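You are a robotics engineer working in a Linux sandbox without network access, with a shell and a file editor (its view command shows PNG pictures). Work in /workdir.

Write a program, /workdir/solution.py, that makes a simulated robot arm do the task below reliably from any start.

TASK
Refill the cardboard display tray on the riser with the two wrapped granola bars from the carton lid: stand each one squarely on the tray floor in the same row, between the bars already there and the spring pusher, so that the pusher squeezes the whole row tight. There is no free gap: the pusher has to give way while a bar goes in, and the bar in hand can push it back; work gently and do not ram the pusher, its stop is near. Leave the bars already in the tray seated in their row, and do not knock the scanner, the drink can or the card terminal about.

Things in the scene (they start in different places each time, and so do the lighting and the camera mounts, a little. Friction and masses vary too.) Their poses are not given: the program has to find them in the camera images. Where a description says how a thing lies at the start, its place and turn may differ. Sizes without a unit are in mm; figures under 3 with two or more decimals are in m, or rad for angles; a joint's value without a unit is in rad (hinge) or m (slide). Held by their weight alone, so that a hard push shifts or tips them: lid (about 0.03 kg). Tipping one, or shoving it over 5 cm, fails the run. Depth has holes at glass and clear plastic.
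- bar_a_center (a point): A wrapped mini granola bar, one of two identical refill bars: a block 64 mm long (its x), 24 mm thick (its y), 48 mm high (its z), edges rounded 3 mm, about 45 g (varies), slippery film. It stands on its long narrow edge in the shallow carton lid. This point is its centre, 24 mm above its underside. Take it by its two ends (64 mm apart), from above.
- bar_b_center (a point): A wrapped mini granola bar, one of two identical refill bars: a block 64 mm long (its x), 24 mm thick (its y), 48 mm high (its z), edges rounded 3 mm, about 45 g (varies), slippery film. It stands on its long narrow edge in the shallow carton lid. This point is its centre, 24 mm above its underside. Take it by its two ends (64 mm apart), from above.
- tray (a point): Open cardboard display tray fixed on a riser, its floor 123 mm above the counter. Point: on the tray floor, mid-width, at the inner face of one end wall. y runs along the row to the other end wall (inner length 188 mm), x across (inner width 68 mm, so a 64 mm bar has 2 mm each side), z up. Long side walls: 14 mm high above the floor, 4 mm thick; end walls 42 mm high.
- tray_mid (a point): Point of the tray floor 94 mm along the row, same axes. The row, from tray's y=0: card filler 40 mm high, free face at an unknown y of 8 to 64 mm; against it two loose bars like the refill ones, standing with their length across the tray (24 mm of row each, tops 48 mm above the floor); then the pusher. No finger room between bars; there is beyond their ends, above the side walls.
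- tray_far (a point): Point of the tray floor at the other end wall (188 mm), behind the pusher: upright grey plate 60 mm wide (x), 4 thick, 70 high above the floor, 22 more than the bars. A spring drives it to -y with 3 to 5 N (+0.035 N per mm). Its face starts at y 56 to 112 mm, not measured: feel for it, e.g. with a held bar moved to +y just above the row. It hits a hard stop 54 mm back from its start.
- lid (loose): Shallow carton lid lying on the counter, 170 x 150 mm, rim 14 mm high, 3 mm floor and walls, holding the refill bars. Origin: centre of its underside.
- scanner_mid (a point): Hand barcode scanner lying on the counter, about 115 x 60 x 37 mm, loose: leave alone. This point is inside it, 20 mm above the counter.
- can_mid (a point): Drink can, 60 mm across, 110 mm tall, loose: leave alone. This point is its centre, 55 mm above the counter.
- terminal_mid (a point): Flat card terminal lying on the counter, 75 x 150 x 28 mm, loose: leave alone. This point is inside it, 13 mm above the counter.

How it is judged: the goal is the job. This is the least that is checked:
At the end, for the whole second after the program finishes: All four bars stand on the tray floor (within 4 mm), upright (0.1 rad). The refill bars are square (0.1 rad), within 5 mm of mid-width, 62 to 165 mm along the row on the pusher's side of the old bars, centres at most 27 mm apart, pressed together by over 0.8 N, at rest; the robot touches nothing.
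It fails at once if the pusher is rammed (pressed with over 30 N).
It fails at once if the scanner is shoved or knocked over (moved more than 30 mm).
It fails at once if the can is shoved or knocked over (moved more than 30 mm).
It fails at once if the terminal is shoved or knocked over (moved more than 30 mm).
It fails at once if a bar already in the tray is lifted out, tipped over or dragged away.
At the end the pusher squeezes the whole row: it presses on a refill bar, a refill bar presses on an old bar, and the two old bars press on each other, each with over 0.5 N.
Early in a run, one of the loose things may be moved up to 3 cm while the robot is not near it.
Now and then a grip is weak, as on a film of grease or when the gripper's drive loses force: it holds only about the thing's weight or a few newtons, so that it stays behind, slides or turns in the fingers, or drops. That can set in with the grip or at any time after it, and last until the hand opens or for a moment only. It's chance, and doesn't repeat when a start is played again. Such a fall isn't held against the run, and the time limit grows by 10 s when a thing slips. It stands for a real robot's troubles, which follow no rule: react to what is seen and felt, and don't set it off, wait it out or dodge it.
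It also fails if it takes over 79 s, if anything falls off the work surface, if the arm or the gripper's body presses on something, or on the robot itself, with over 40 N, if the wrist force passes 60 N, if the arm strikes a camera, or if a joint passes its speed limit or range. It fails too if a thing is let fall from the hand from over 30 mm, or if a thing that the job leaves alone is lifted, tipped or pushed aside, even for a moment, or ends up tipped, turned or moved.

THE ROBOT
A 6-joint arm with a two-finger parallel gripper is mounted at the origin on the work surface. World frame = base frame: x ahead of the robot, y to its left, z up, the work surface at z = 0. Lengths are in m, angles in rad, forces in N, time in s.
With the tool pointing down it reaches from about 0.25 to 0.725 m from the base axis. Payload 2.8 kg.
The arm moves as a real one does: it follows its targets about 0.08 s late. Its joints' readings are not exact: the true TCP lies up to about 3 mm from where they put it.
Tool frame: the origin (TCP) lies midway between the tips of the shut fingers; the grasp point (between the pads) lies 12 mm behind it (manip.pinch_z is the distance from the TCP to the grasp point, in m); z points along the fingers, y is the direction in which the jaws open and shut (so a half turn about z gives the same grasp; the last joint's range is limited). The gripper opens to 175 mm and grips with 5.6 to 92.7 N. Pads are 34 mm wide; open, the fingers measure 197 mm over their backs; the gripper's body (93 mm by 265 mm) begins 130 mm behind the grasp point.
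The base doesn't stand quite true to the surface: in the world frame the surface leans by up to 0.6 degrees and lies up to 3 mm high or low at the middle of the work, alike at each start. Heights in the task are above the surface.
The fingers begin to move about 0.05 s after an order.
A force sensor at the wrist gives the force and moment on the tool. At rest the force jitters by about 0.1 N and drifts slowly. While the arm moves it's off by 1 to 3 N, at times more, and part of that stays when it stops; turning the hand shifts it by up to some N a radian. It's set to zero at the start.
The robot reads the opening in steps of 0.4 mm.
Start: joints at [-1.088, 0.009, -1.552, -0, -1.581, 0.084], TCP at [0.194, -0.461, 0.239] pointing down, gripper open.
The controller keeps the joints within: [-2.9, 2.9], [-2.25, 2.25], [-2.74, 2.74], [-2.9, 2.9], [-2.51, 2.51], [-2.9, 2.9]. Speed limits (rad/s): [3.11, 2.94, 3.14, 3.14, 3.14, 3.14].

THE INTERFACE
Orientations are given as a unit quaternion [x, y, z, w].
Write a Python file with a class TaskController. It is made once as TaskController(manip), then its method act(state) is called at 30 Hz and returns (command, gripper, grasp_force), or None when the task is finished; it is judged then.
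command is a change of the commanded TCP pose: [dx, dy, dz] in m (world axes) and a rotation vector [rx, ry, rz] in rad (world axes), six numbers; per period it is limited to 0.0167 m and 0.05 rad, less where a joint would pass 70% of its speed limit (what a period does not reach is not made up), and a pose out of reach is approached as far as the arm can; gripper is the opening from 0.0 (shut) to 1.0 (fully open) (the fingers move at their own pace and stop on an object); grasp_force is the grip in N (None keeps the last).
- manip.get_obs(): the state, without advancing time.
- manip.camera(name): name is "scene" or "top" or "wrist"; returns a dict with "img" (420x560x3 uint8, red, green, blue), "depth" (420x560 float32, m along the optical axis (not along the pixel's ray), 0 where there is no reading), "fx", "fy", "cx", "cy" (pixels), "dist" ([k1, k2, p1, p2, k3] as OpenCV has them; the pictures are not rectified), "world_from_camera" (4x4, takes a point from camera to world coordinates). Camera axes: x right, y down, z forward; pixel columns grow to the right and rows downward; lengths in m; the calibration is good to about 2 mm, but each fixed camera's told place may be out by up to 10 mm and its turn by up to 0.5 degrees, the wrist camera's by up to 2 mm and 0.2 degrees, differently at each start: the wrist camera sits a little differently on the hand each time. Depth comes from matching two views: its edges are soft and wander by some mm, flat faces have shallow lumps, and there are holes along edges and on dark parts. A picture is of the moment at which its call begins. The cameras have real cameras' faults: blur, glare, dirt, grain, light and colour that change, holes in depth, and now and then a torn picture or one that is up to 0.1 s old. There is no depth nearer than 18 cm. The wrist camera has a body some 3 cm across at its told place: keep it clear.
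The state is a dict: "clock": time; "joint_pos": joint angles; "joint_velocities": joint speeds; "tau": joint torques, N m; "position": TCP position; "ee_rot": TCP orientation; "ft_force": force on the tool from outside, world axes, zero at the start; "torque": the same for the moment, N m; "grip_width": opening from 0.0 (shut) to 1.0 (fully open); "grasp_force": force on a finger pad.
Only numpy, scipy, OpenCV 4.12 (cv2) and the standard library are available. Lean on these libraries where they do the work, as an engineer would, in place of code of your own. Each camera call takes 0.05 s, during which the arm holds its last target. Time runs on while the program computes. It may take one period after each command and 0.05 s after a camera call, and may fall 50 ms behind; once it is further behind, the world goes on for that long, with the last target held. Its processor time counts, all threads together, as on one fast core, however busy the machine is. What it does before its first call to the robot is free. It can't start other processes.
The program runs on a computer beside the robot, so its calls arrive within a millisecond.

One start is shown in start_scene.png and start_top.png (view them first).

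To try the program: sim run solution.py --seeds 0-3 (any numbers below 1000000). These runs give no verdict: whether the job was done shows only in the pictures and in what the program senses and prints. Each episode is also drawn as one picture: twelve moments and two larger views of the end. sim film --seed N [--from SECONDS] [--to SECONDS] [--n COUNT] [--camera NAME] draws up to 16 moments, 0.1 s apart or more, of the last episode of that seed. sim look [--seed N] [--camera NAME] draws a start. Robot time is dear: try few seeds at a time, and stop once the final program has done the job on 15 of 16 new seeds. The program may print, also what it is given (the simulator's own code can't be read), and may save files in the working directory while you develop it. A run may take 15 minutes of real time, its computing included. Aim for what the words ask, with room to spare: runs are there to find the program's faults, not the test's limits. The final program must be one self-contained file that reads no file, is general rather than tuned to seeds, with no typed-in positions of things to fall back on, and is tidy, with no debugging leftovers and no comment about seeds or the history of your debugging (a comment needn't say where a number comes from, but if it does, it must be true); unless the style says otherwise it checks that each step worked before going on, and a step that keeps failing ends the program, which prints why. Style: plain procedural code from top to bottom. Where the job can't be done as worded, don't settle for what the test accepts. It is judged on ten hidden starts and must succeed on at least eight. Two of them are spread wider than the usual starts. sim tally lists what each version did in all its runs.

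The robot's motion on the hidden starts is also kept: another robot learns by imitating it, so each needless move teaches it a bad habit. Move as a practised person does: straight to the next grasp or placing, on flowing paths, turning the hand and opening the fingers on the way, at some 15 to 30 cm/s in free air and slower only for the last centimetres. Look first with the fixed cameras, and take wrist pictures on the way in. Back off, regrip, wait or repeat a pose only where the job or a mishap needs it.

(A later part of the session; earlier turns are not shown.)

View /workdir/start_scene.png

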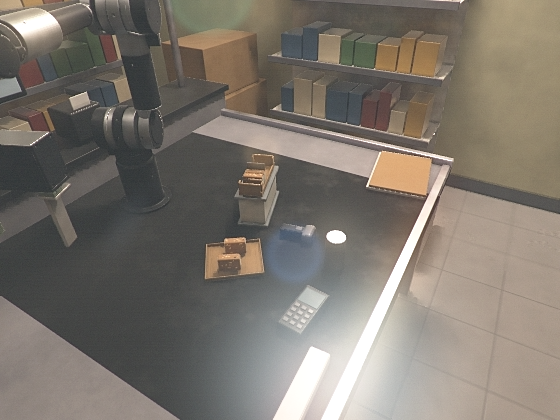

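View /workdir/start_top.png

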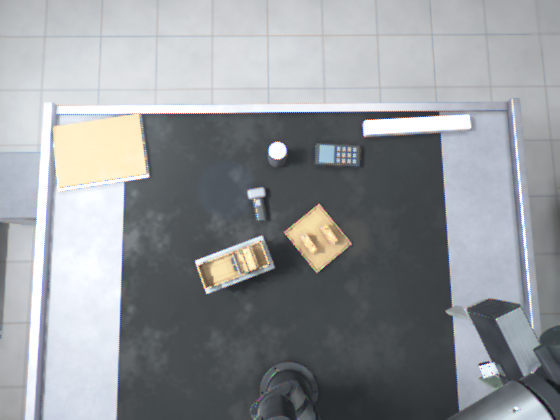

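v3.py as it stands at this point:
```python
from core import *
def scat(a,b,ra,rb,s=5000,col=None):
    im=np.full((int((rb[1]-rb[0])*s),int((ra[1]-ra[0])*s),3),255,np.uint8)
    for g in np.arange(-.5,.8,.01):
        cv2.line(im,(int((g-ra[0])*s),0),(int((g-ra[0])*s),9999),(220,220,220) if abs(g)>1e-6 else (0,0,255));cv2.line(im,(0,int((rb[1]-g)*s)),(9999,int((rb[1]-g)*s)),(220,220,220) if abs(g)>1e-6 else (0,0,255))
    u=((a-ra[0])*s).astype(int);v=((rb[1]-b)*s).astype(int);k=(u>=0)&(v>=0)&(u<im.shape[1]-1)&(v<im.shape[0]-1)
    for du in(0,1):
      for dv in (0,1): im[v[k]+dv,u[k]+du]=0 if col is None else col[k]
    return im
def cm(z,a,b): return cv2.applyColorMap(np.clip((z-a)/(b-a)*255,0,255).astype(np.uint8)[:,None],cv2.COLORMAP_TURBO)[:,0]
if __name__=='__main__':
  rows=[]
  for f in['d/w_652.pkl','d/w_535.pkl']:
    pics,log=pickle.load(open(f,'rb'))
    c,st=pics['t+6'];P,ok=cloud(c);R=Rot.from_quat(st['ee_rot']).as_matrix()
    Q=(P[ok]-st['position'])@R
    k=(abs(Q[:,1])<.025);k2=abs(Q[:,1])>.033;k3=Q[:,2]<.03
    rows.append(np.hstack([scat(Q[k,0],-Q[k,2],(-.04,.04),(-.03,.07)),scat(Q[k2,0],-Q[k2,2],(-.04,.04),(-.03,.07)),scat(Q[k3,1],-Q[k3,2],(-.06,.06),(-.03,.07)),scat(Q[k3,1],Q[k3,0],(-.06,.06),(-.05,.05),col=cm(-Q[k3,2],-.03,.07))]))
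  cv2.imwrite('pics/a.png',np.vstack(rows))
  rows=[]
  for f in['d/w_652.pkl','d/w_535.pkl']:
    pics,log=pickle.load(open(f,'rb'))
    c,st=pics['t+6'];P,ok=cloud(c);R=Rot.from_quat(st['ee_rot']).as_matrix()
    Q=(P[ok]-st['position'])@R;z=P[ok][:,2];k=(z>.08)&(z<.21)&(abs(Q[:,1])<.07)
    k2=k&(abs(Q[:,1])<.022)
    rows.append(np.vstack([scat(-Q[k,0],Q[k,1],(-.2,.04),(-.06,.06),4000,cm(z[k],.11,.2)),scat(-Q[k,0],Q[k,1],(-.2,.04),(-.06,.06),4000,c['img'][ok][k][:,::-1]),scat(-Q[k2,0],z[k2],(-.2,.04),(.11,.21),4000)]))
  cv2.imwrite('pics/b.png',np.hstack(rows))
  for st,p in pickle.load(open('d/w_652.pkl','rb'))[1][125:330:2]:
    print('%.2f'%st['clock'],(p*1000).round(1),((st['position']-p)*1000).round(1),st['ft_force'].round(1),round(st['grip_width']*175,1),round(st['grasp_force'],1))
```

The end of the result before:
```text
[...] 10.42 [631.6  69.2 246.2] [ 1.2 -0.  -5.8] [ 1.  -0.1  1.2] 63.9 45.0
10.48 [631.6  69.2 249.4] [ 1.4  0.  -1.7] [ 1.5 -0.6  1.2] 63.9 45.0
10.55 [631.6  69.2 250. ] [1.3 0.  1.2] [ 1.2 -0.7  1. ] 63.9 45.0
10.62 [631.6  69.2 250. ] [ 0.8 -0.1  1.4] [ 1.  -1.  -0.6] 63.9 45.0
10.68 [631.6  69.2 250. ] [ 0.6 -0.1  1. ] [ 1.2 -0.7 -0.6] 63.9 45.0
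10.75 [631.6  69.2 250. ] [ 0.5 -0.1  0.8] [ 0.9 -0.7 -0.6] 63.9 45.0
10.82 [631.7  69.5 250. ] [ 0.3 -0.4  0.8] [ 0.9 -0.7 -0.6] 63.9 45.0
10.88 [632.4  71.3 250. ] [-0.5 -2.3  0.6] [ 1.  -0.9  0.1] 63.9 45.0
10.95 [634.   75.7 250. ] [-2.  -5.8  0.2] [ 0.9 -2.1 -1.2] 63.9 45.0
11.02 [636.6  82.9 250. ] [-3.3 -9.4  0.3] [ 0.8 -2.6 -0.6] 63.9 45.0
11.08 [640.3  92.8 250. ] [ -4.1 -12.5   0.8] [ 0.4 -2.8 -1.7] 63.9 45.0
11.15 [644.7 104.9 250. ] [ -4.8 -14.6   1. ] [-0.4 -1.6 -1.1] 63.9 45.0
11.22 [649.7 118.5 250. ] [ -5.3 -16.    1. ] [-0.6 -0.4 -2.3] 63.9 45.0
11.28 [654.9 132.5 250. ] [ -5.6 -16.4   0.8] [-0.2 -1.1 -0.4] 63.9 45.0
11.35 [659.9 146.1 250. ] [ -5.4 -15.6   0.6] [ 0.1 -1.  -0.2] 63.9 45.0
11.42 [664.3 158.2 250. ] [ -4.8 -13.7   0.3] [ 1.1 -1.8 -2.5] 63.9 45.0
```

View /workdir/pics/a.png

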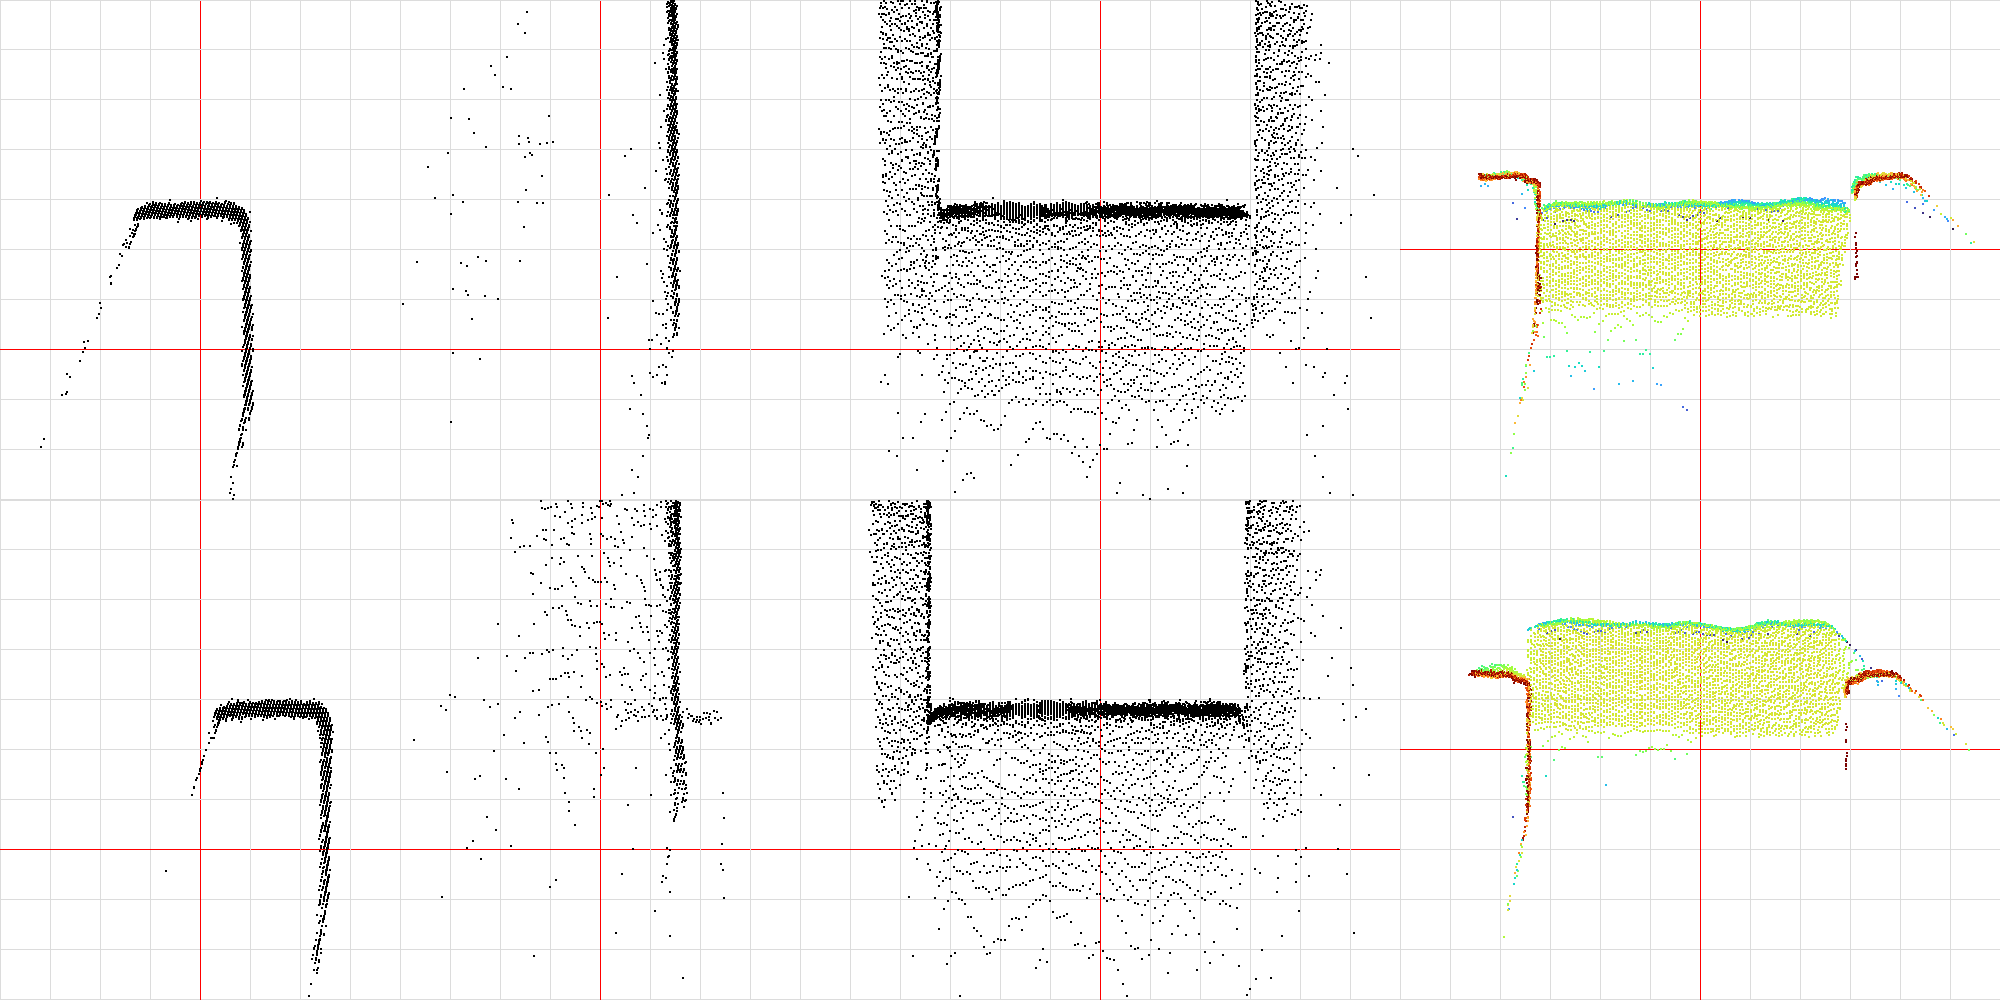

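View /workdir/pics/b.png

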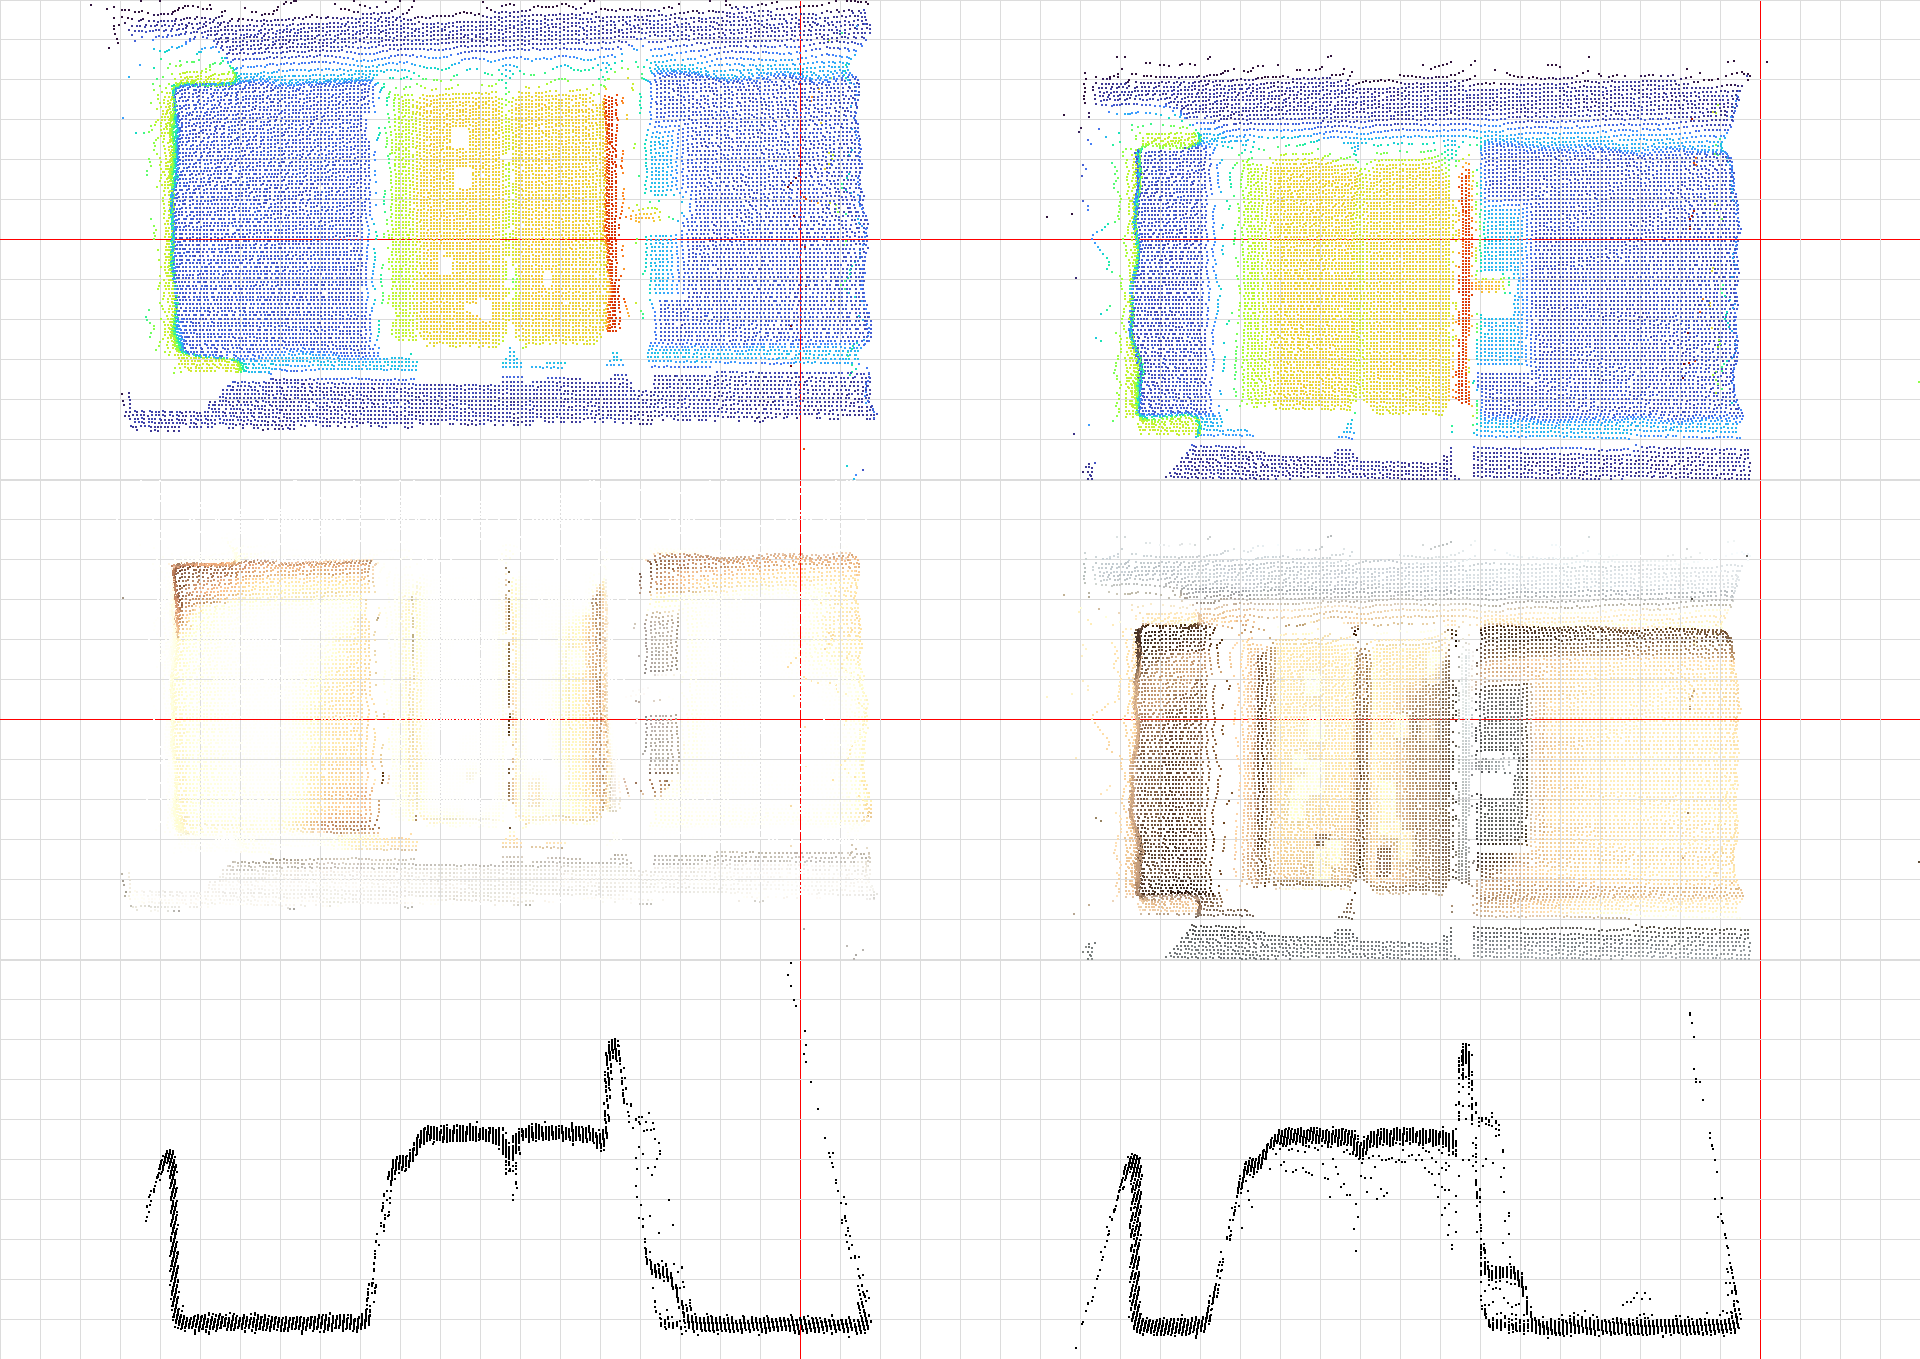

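```bash
cd /workdir; cat > p1.py <<'E'
"""Refill a spring-pusher display tray with two granola bars.

The top camera finds the tray and the bars roughly; the wrist camera measures them on the way in.
Each bar is taken by its ends, brought in just above the row, used to push the pusher back,
and lowered into the gap that opens. A bar that slips is set down or found again, and taken anew.

Tray frame: x across, y along the row towards the pusher, z up; the origin is on the tray floor
at mid-width, where the first old bar meets the filler. Tool frame: the camera is on the +x side.
"""
from types import SimpleNamespace as Record

import cv2
import numpy as np
from scipy.optimize import least_squares
from scipy.spatial.transform import Rotation

DT = 1 / 30
UP = np.array([0.0, 0.0, 1.0])
MAX_OPENING = 0.175
BAR = np.array([0.064, 0.024, 0.048])
LENGTH, THICK, HEIGHT = BAR
FLOOR = 0.123               # tray floor above the counter
PUSHER_HEIGHT = 0.070
OLD_BARS = 2


class Failure(Exception):
    """A step kept failing, so the job is given up."""


# ---------------------------------------------------------------- geometry

def turn(yaw):
    return Rotation.from_rotvec(yaw * UP).as_matrix()


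def hand(yaw, pitch=0.0):
    """Tool axes with the jaws along `yaw`: pointing down, then pitched about the jaws' axis."""
    down = np.array([[0.0, -1, 0], [-1, 0, 0], [0, 0, -1]])
    return turn(yaw) @ down @ Rotation.from_rotvec([0, pitch, 0]).as_matrix()


def wrap(angle, period=np.pi):
    return (angle + period / 2) % period - period / 2


def to_tray(tray, points):
    return (points - tray.origin) @ turn(tray.yaw)


def from_tray(tray, point):
    return tray.origin + turn(tray.yaw) @ np.asarray(point)


def thin(points, count):
    return points[::max(1, len(points) // count)]


def rectangle(xy):
    """Centre, long side, short side and direction of the long side of a patch of points."""
    centre, (a, b), angle = cv2.minAreaRect((xy * 1000).astype(np.float32))
    if a < b:
        a, b, angle = b, a, angle + 90
    return np.array(centre) / 1000, a / 1000, b / 1000, np.radians(angle)


def blobs(mask, least):
    count, labels, stats, _ = cv2.connectedComponentsWithStats(mask.astype(np.uint8), connectivity=4)
    return [np.flatnonzero(labels == i) for i in range(1, count) if stats[i, cv2.CC_STAT_AREA] >= least]


# ---------------------------------------------------------------- seeing

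def pixel_rays(shot):
    rows, cols = shot["depth"].shape
    pixels = np.dstack(np.meshgrid(np.arange(cols), np.arange(rows))).astype(np.float32)
    matrix = np.array([[shot["fx"], 0, shot["cx"]], [0, shot["fy"], shot["cy"]], [0, 0, 1]])
    rays = cv2.undistortPoints(pixels.reshape(-1, 1, 2), matrix, np.asarray(shot["dist"]))
    return np.dstack([rays.reshape(rows, cols, 2), np.ones((rows, cols), np.float32)])


def make_view(shot, rays, state):
    """World points of a picture (NaN where there is no depth), with the hand's pose at the time."""
    depth = np.where(shot["depth"] > 0, shot["depth"], np.nan).astype(np.float32)
    points = cv2.transform(rays * depth[..., None], shot["world_from_camera"][:3].astype(np.float32))
    return Record(points=points, image=shot["img"], position=state["position"],
                  axes=Rotation.from_quat(state["ee_rot"]).as_matrix(),
                  opening=state["grip_width"] * MAX_OPENING)


def local_points(view, origin, axes):
    return cv2.transform(view.points, np.c_[axes.T, -axes.T @ origin].astype(np.float32))


def heights(view):
    """Height of every pixel above the counter, whose plane is fitted in the same picture."""
    sample = view.points[::6, ::6].reshape(-1, 3)
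    sample = sample[np.abs(sample[:, 2]) < 0.04].astype(float)
    design = np.c_[sample[:, :2], np.ones(len(sample))]
    plane = np.array([0, 0, np.median(sample[:, 2]) if len(sample) else 0.0])
    for band in (0.012, 0.006, 0.003):
        near = np.abs(sample[:, 2] - design @ plane) < band
        if near.sum() > 200:
            plane = np.linalg.lstsq(design[near], sample[near, 2], rcond=None)[0]
    return view.points @ np.float32([-plane[0], -plane[1], 1]) - np.float32(plane[2])


def in_reach(view):
    radius = np.hypot(view.points[..., 0], view.points[..., 1])
    return (radius > 0.2) & (radius < 0.87)


def find_tray(view):
    """Rough tray frame from the top camera, or None."""
    height = heights(view)
    raised = in_reach(view) & (height > FLOOR - 0.012) & (height < FLOOR + 0.085)
    closed = cv2.morphologyEx(raised.astype(np.uint8), cv2.MORPH_CLOSE, np.ones((3, 3), np.uint8))
    for blob in blobs(cv2.morphologyEx(closed, cv2.MORPH_OPEN, np.ones((5, 5), np.uint8)), 800):
        blob = blob[raised.flat[blob]]
        xy, z = view.points.reshape(-1, 3)[blob, :2], height.flat[blob] - FLOOR
        centre, long, short, angle = rectangle(xy)
        if not (0.18 < long < 0.27 and 0.07 < short < 0.13):
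            continue
        along = np.array([np.cos(angle), np.sin(angle)])
        y = (xy - centre) @ along
        row = (z > 0.036) & (np.abs(y) < 0.088)
        if row.sum() < 100:
            continue
        # The filler and the old bars always lie nearer the end that the pusher faces.
        middle = np.median(y[row])
        if middle > 0:
            along, middle = -along, -middle
        origin = centre + along * (middle - THICK)
        return Record(origin=np.r_[origin, FLOOR], yaw=np.arctan2(-along[0], along[1]),
                      centre=centre, count=OLD_BARS, dbg=(long, short, middle))
    return None


def measure_tray(view, tray):
    """Correct the tray frame from a wrist picture of the filler end; False if it is not seen."""
    local = local_points(view, tray.origin, turn(tray.yaw))
    x, y, z = local[..., 0], local[..., 1], local[..., 2]
    before_hand = y < to_tray(tray, view.position)[1] - 0.012
    tops = before_hand & (np.abs(x) < 0.05) & (y > -0.03) & (np.abs(z - HEIGHT) < 0.012)
    if tops.sum() < 300:
        return False
    level = np.percentile(z[tops], 75)
    tops &= np.abs(z - level) < 0.002
    rise = np.median(z[tops]) - HEIGHT
    z = z - rise

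    # Mid-width: halfway between the riser's two edges, picture line by picture line.
    deck = before_hand & (np.abs(x - np.median(x[tops])) < 0.058) & (z > -0.008) & (z < 0.02)
    lines = np.flatnonzero(deck.sum(axis=1) > 10)
    low = np.where(deck, x, np.inf)[lines].argmin(axis=1)
    high = np.where(deck, x, -np.inf)[lines].argmax(axis=1)
    low, high = local[lines, low, :2], local[lines, high, :2]
    width = high[:, 0] - low[:, 0]
    whole = width > 0.08
    if whole.sum() < 20:
        return False
    whole &= np.abs(width - np.median(width[whole])) < 0.002
    mid = (low[whole] + high[whole]) / 2
    mean = mid.mean(axis=0)
    offset = mid - mean
    slope = offset[:, 0] @ offset[:, 1] / (offset[:, 1] @ offset[:, 1] + 0.04)

    # Start of the row: the step from the filler up to the first bar.
    strip = before_hand & (np.abs(x - mean[0]) < 0.024) & (np.abs(y) < 0.05) & (z > 0.03) & (z < 0.056)
    bins = np.round(y[strip] * 1000).astype(int) + 50
    counts = np.bincount(bins, minlength=101)
    share = np.bincount(bins, z[strip] > HEIGHT - 0.004, minlength=101) / np.maximum(counts, 1)
    runs = np.flatnonzero(np.convolve(share > 0.5, np.ones(8), "valid") == 8)
    if len(runs) == 0 or runs[0] < 3:
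        return False
    start = (runs[0] + 2.5 - share[runs[0] - 3:runs[0] + 3].sum() - 50) / 1000
    tray.dbg = (np.median(width[whole]), whole.sum(), np.ptp(mid[:, 1]), slope, np.median(x[tops]) - mean[0])
    tray.origin = from_tray(tray, [mean[0] + slope * (start - mean[1]), start, rise])
    tray.yaw -= slope
    return True


def measure_grip(view, above=-1.0):
    """Pose of the held bar in the tool frame: its centre, and its turn about the jaws' axis.

    Only points higher than `above` are used. Returns None if no bar is seen between the pads.
    """
    local = local_points(view, view.position, view.axes)[view.points[..., 2] > above]
    x, y, z = local.T
    pad = (np.abs(y + view.opening / 2) < 0.005) & (np.abs(x) < 0.012) & (z > -0.07) & (z < -0.035)
    side = np.median(y[pad]) + view.opening / 2 if pad.sum() > 15 else 0.0
    points = thin(local[(np.abs(y - side) < 0.022) & (np.abs(x) < 0.05) & (z > -0.07) & (z < 0.04)], 300)
    if len(points) < 100:
        return None
    points = points[:, ::2].astype(float)

    def distance(pose):
        cos, sin = np.cos(pose[2]), np.sin(pose[2])
        corner = np.abs((points - pose[:2]) @ [[cos, sin], [-sin, cos]]) - BAR[1:] / 2 + 0.003
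        return np.hypot(*np.maximum(corner, 0).T) + np.minimum(corner.max(axis=1), 0) - 0.003

    # For each trial turn, lay the two faces that look at the camera against the points.
    trials = []
    for angle in np.radians(np.arange(-90, 90, 6)):
        axes = np.array([[np.cos(angle), np.sin(angle)], [-np.sin(angle), np.cos(angle)]])
        facing = np.sign(np.array([0.33, -0.94]) @ axes)
        faces = np.percentile(points @ axes * facing, 93, axis=0)
        trials.append(np.r_[axes @ ((faces - BAR[1:] / 2) * facing), angle])
    start = min(trials, key=lambda pose: np.minimum(np.abs(distance(pose)), 0.003).sum())
    fit = least_squares(distance, start, loss="cauchy", f_scale=0.001, x_scale=[1, 1, 50], max_nfev=12)
    if np.mean(np.abs(fit.fun) < 0.002) < 0.5:
        return None
    return Record(centre=np.array([fit.x[0], side, fit.x[1]]), pitch=wrap(fit.x[2]), dbg=(pad.sum(), np.mean(np.abs(fit.fun) < 0.002)))
E
cat > t1.py <<'E'
from p1 import *
import pickle,glob,time,copy
np.set_printoptions(precision=4,suppress=True)
def V(c,st): return make_view(c,pixel_rays(c),st)
for f in sorted(glob.glob('d/c*.pkl')):
    d=pickle.load(open(f,'rb'))
    for k in('top','top2'):
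        v=V(d[k],d['st']);t=time.process_time();r=find_tray(v);print(r,time.process_time()-t)
for f in['d/w_652.pkl','d/w_535.pkl']:
    pics,log=pickle.load(open(f,'rb'))
    tr=find_tray(V(*pics['top']));print(tr)
    for k in['up','t-14','t-8','t-6','t+6']:
        v=V(*pics[k]);t=time.process_time();g=measure_grip(v,.176);t1=time.process_time();t2=copy.deepcopy(tr);r=measure_tray(v,t2)
        print(k,g,r,t2.origin,t2.yaw,np.array(t2.dbg),t1-t,time.process_time()-t1)
E
python3 t1.py
```

```text
namespace(origin=array([0.5729, 0.2137, 0.123 ]), yaw=np.float64(0.024938757989721276), centre=array([0.5714, 0.2744]), count=2, dbg=(0.21089865112304687, 0.10087239074707031, np.float64(-0.03672913371037467))) 0.008636701999999996
namespace(origin=array([0.5749, 0.2115, 0.123 ]), yaw=np.float64(0.0636624913513159), centre=array([0.5709, 0.2744]), count=2, dbg=(0.2124353485107422, 0.09911637115478515, np.float64(-0.03904893822983996))) 0.005832438000000106
namespace(origin=array([0.6417, 0.0961, 0.123 ]), yaw=np.float64(-0.33571395911569907), centre=array([0.6521, 0.1259]), count=2, dbg=(0.21171803283691407, 0.10025502014160156, np.float64(-0.007581148916751317))) 0.0069312280000000115
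namespace(origin=array([0.6413, 0.0954, 0.123 ]), yaw=np.float64(-0.34722267660842215), centre=array([0.6521, 0.1252]), count=2, dbg=(0.21226068115234376, 0.09887784576416016, np.float64(-0.0077012051786374755))) 0.00579346600000008
namespace(origin=array([0.4808, 0.1579, 0.123 ]), yaw=np.float64(-0.27886399195799566), centre=array([0.4927, 0.1995]), count=2, dbg=(0.20989013671875, 0.10184593200683593, np.float64(-0.01924530462212895))) 0.0062565169999999615
namespace(origin=array([0.4808, 0.157 , 0.123 ]), yaw=np.float64(-0.28623908396475223), centre=array([0.4939, 0.2016]), count=2, dbg=(0.2140840148925781, 0.10048373413085937, np.float64(-0.022516451472250537))) 0.006808876000000019
namespace(origin=array([0.5544, 0.1965, 0.123 ]), yaw=np.float64(0.32112033568476933), centre=array([0.5359, 0.2522]), count=2, dbg=(0.20729716491699218, 0.10175862884521485, np.float64(-0.03464231488618956))) 0.005882947000000138
namespace(origin=array([0.5542, 0.1961, 0.123 ]), yaw=np.float64(0.30016182382757733), centre=array([0.5366, 0.2529]), count=2, dbg=(0.20985116577148438, 0.10205592346191407, np.float64(-0.03544333865628406))) 0.0067113270000001
namespace(origin=array([0.473 , 0.0822, 0.123 ]), yaw=np.float64(-0.2877357804973767), centre=array([0.4911, 0.1433]), count=2, dbg=(0.2099687805175781, 0.09919143676757812, np.float64(-0.039778509342351685))) 0.005647497000000001
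namespace(origin=array([0.4721, 0.0817, 0.123 ]), yaw=np.float64(-0.299977799396253), centre=array([0.4908, 0.1423]), count=2, dbg=(0.20892141723632812, 0.09977265167236328, np.float64(-0.0394033614109169))) 0.005534545000000168
namespace(origin=array([0.5573, 0.1667, 0.123 ]), yaw=np.float64(-0.1451655820688567), centre=array([0.5665, 0.2301]), count=2, dbg=(0.20956929016113282, 0.09963695526123047, np.float64(-0.04002373783126577))) 0.005265026000000006
namespace(origin=array([0.5569, 0.1665, 0.123 ]), yaw=np.float64(-0.14820664571761819), centre=array([0.5663, 0.23  ]), count=2, dbg=(0.21180003356933594, 0.09769725799560547, np.float64(-0.04018625922281849))) 0.00600184700000006
namespace(origin=array([0.6417, 0.0961, 0.123 ]), yaw=np.float64(-0.33571395911569907), centre=array([0.6521, 0.1259]), count=2, dbg=(0.21171803283691407, 0.10025502014160156, np.float64(-0.007581148916751317)))
up namespace(centre=array([-0.0028, -0.0004, -0.004 ]), pitch=np.float64(0.006934062143432618), dbg=(np.int64(183), np.float64(0.987220447284345))) False [0.6417 0.0961 0.123 ] -0.33571395911569907 [ 0.2117  0.1003 -0.0076] 0.00901667000000006 0.0017632929999999991
t-14 namespace(centre=array([-0.0026, -0.0006, -0.004 ]), pitch=np.float64(0.0007889911302836339), dbg=(np.int64(172), np.float64(0.9904761904761905))) False [0.6417 0.0961 0.123 ] -0.33571395911569907 [ 0.2117  0.1003 -0.0076] 0.008815629999999963 0.0014048420000001283
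t-8 namespace(centre=array([-0.0027, -0.0006, -0.0039]), pitch=np.float64(0.009905000482355986), dbg=(np.int64(182), np.float64(0.9777777777777777))) False [0.6417 0.0961 0.123 ] -0.33571395911569907 [ 0.2117  0.1003 -0.0076] 0.008400540000000012 0.0015882620000000625
t-6 namespace(centre=array([-0.0029, -0.0006, -0.0039]), pitch=np.float64(0.00791609940139093), dbg=(np.int64(172), np.float64(0.9746835443037974))) False [0.6417 0.0961 0.123 ] -0.33571395911569907 [ 0.2117  0.1003 -0.0076] 0.008378449000000066 0.0025346429999999476
t+6 namespace(centre=array([-0.0027, -0.0006, -0.0039]), pitch=np.float64(0.004659362502738462), dbg=(np.int64(172), np.float64(0.9842271293375394))) True [0.6345 0.0935 0.1186] -0.33532960773157156 [  0.1019 154.       0.1548  -0.0004  -0.0005] 0.00790036999999999 0.004329685000000083
namespace(origin=array([0.5544, 0.1965, 0.123 ]), yaw=np.float64(0.32112033568476933), centre=array([0.5359, 0.2522]), count=2, dbg=(0.20729716491699218, 0.10175862884521485, np.float64(-0.03464231488618956)))
up namespace(centre=array([ 0.0131, -0.0026, -0.0042]), pitch=np.float64(0.0027384555252985), dbg=(np.int64(198), np.float64(0.9900332225913622))) False [0.5544 0.1965 0.123 ] 0.32112033568476933 [ 0.2073  0.1018 -0.0346] 0.008482560000000028 0.001261871000000081
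t-14 namespace(centre=array([ 0.0131, -0.0027, -0.0042]), pitch=np.float64(0.002967731374168281), dbg=(np.int64(204), np.float64(0.9938650306748467))) False [0.5544 0.1965 0.123 ] 0.32112033568476933 [ 0.2073  0.1018 -0.0346] 0.007163648999999994 0.0011477609999999139
t-8 namespace(centre=array([ 0.0131, -0.0027, -0.0043]), pitch=np.float64(0.009672406144670687), dbg=(np.int64(200), np.float64(0.9672131147540983))) False [0.5544 0.1965 0.123 ] 0.32112033568476933 [ 0.2073  0.1018 -0.0346] 0.007159258000000168 0.0011710709999999125
t-6 namespace(centre=array([ 0.0131, -0.0025, -0.0042]), pitch=np.float64(-0.008542402172548869), dbg=(np.int64(200), np.float64(0.8175895765472313))) False [0.5544 0.1965 0.123 ] 0.32112033568476933 [ 0.2073  0.1018 -0.0346] 0.007865960000000172 0.0011163209999998092
t+6 namespace(centre=array([ 0.0131, -0.0026, -0.0042]), pitch=np.float64(0.0029621836084736675), dbg=(np.int64(217), np.float64(0.9867109634551495))) True [0.5634 0.1838 0.1179] 0.3168884496778776 [  0.1021 151.       0.1509   0.0042   0.0003] 0.007691228999999966 0.006079246999999954
```

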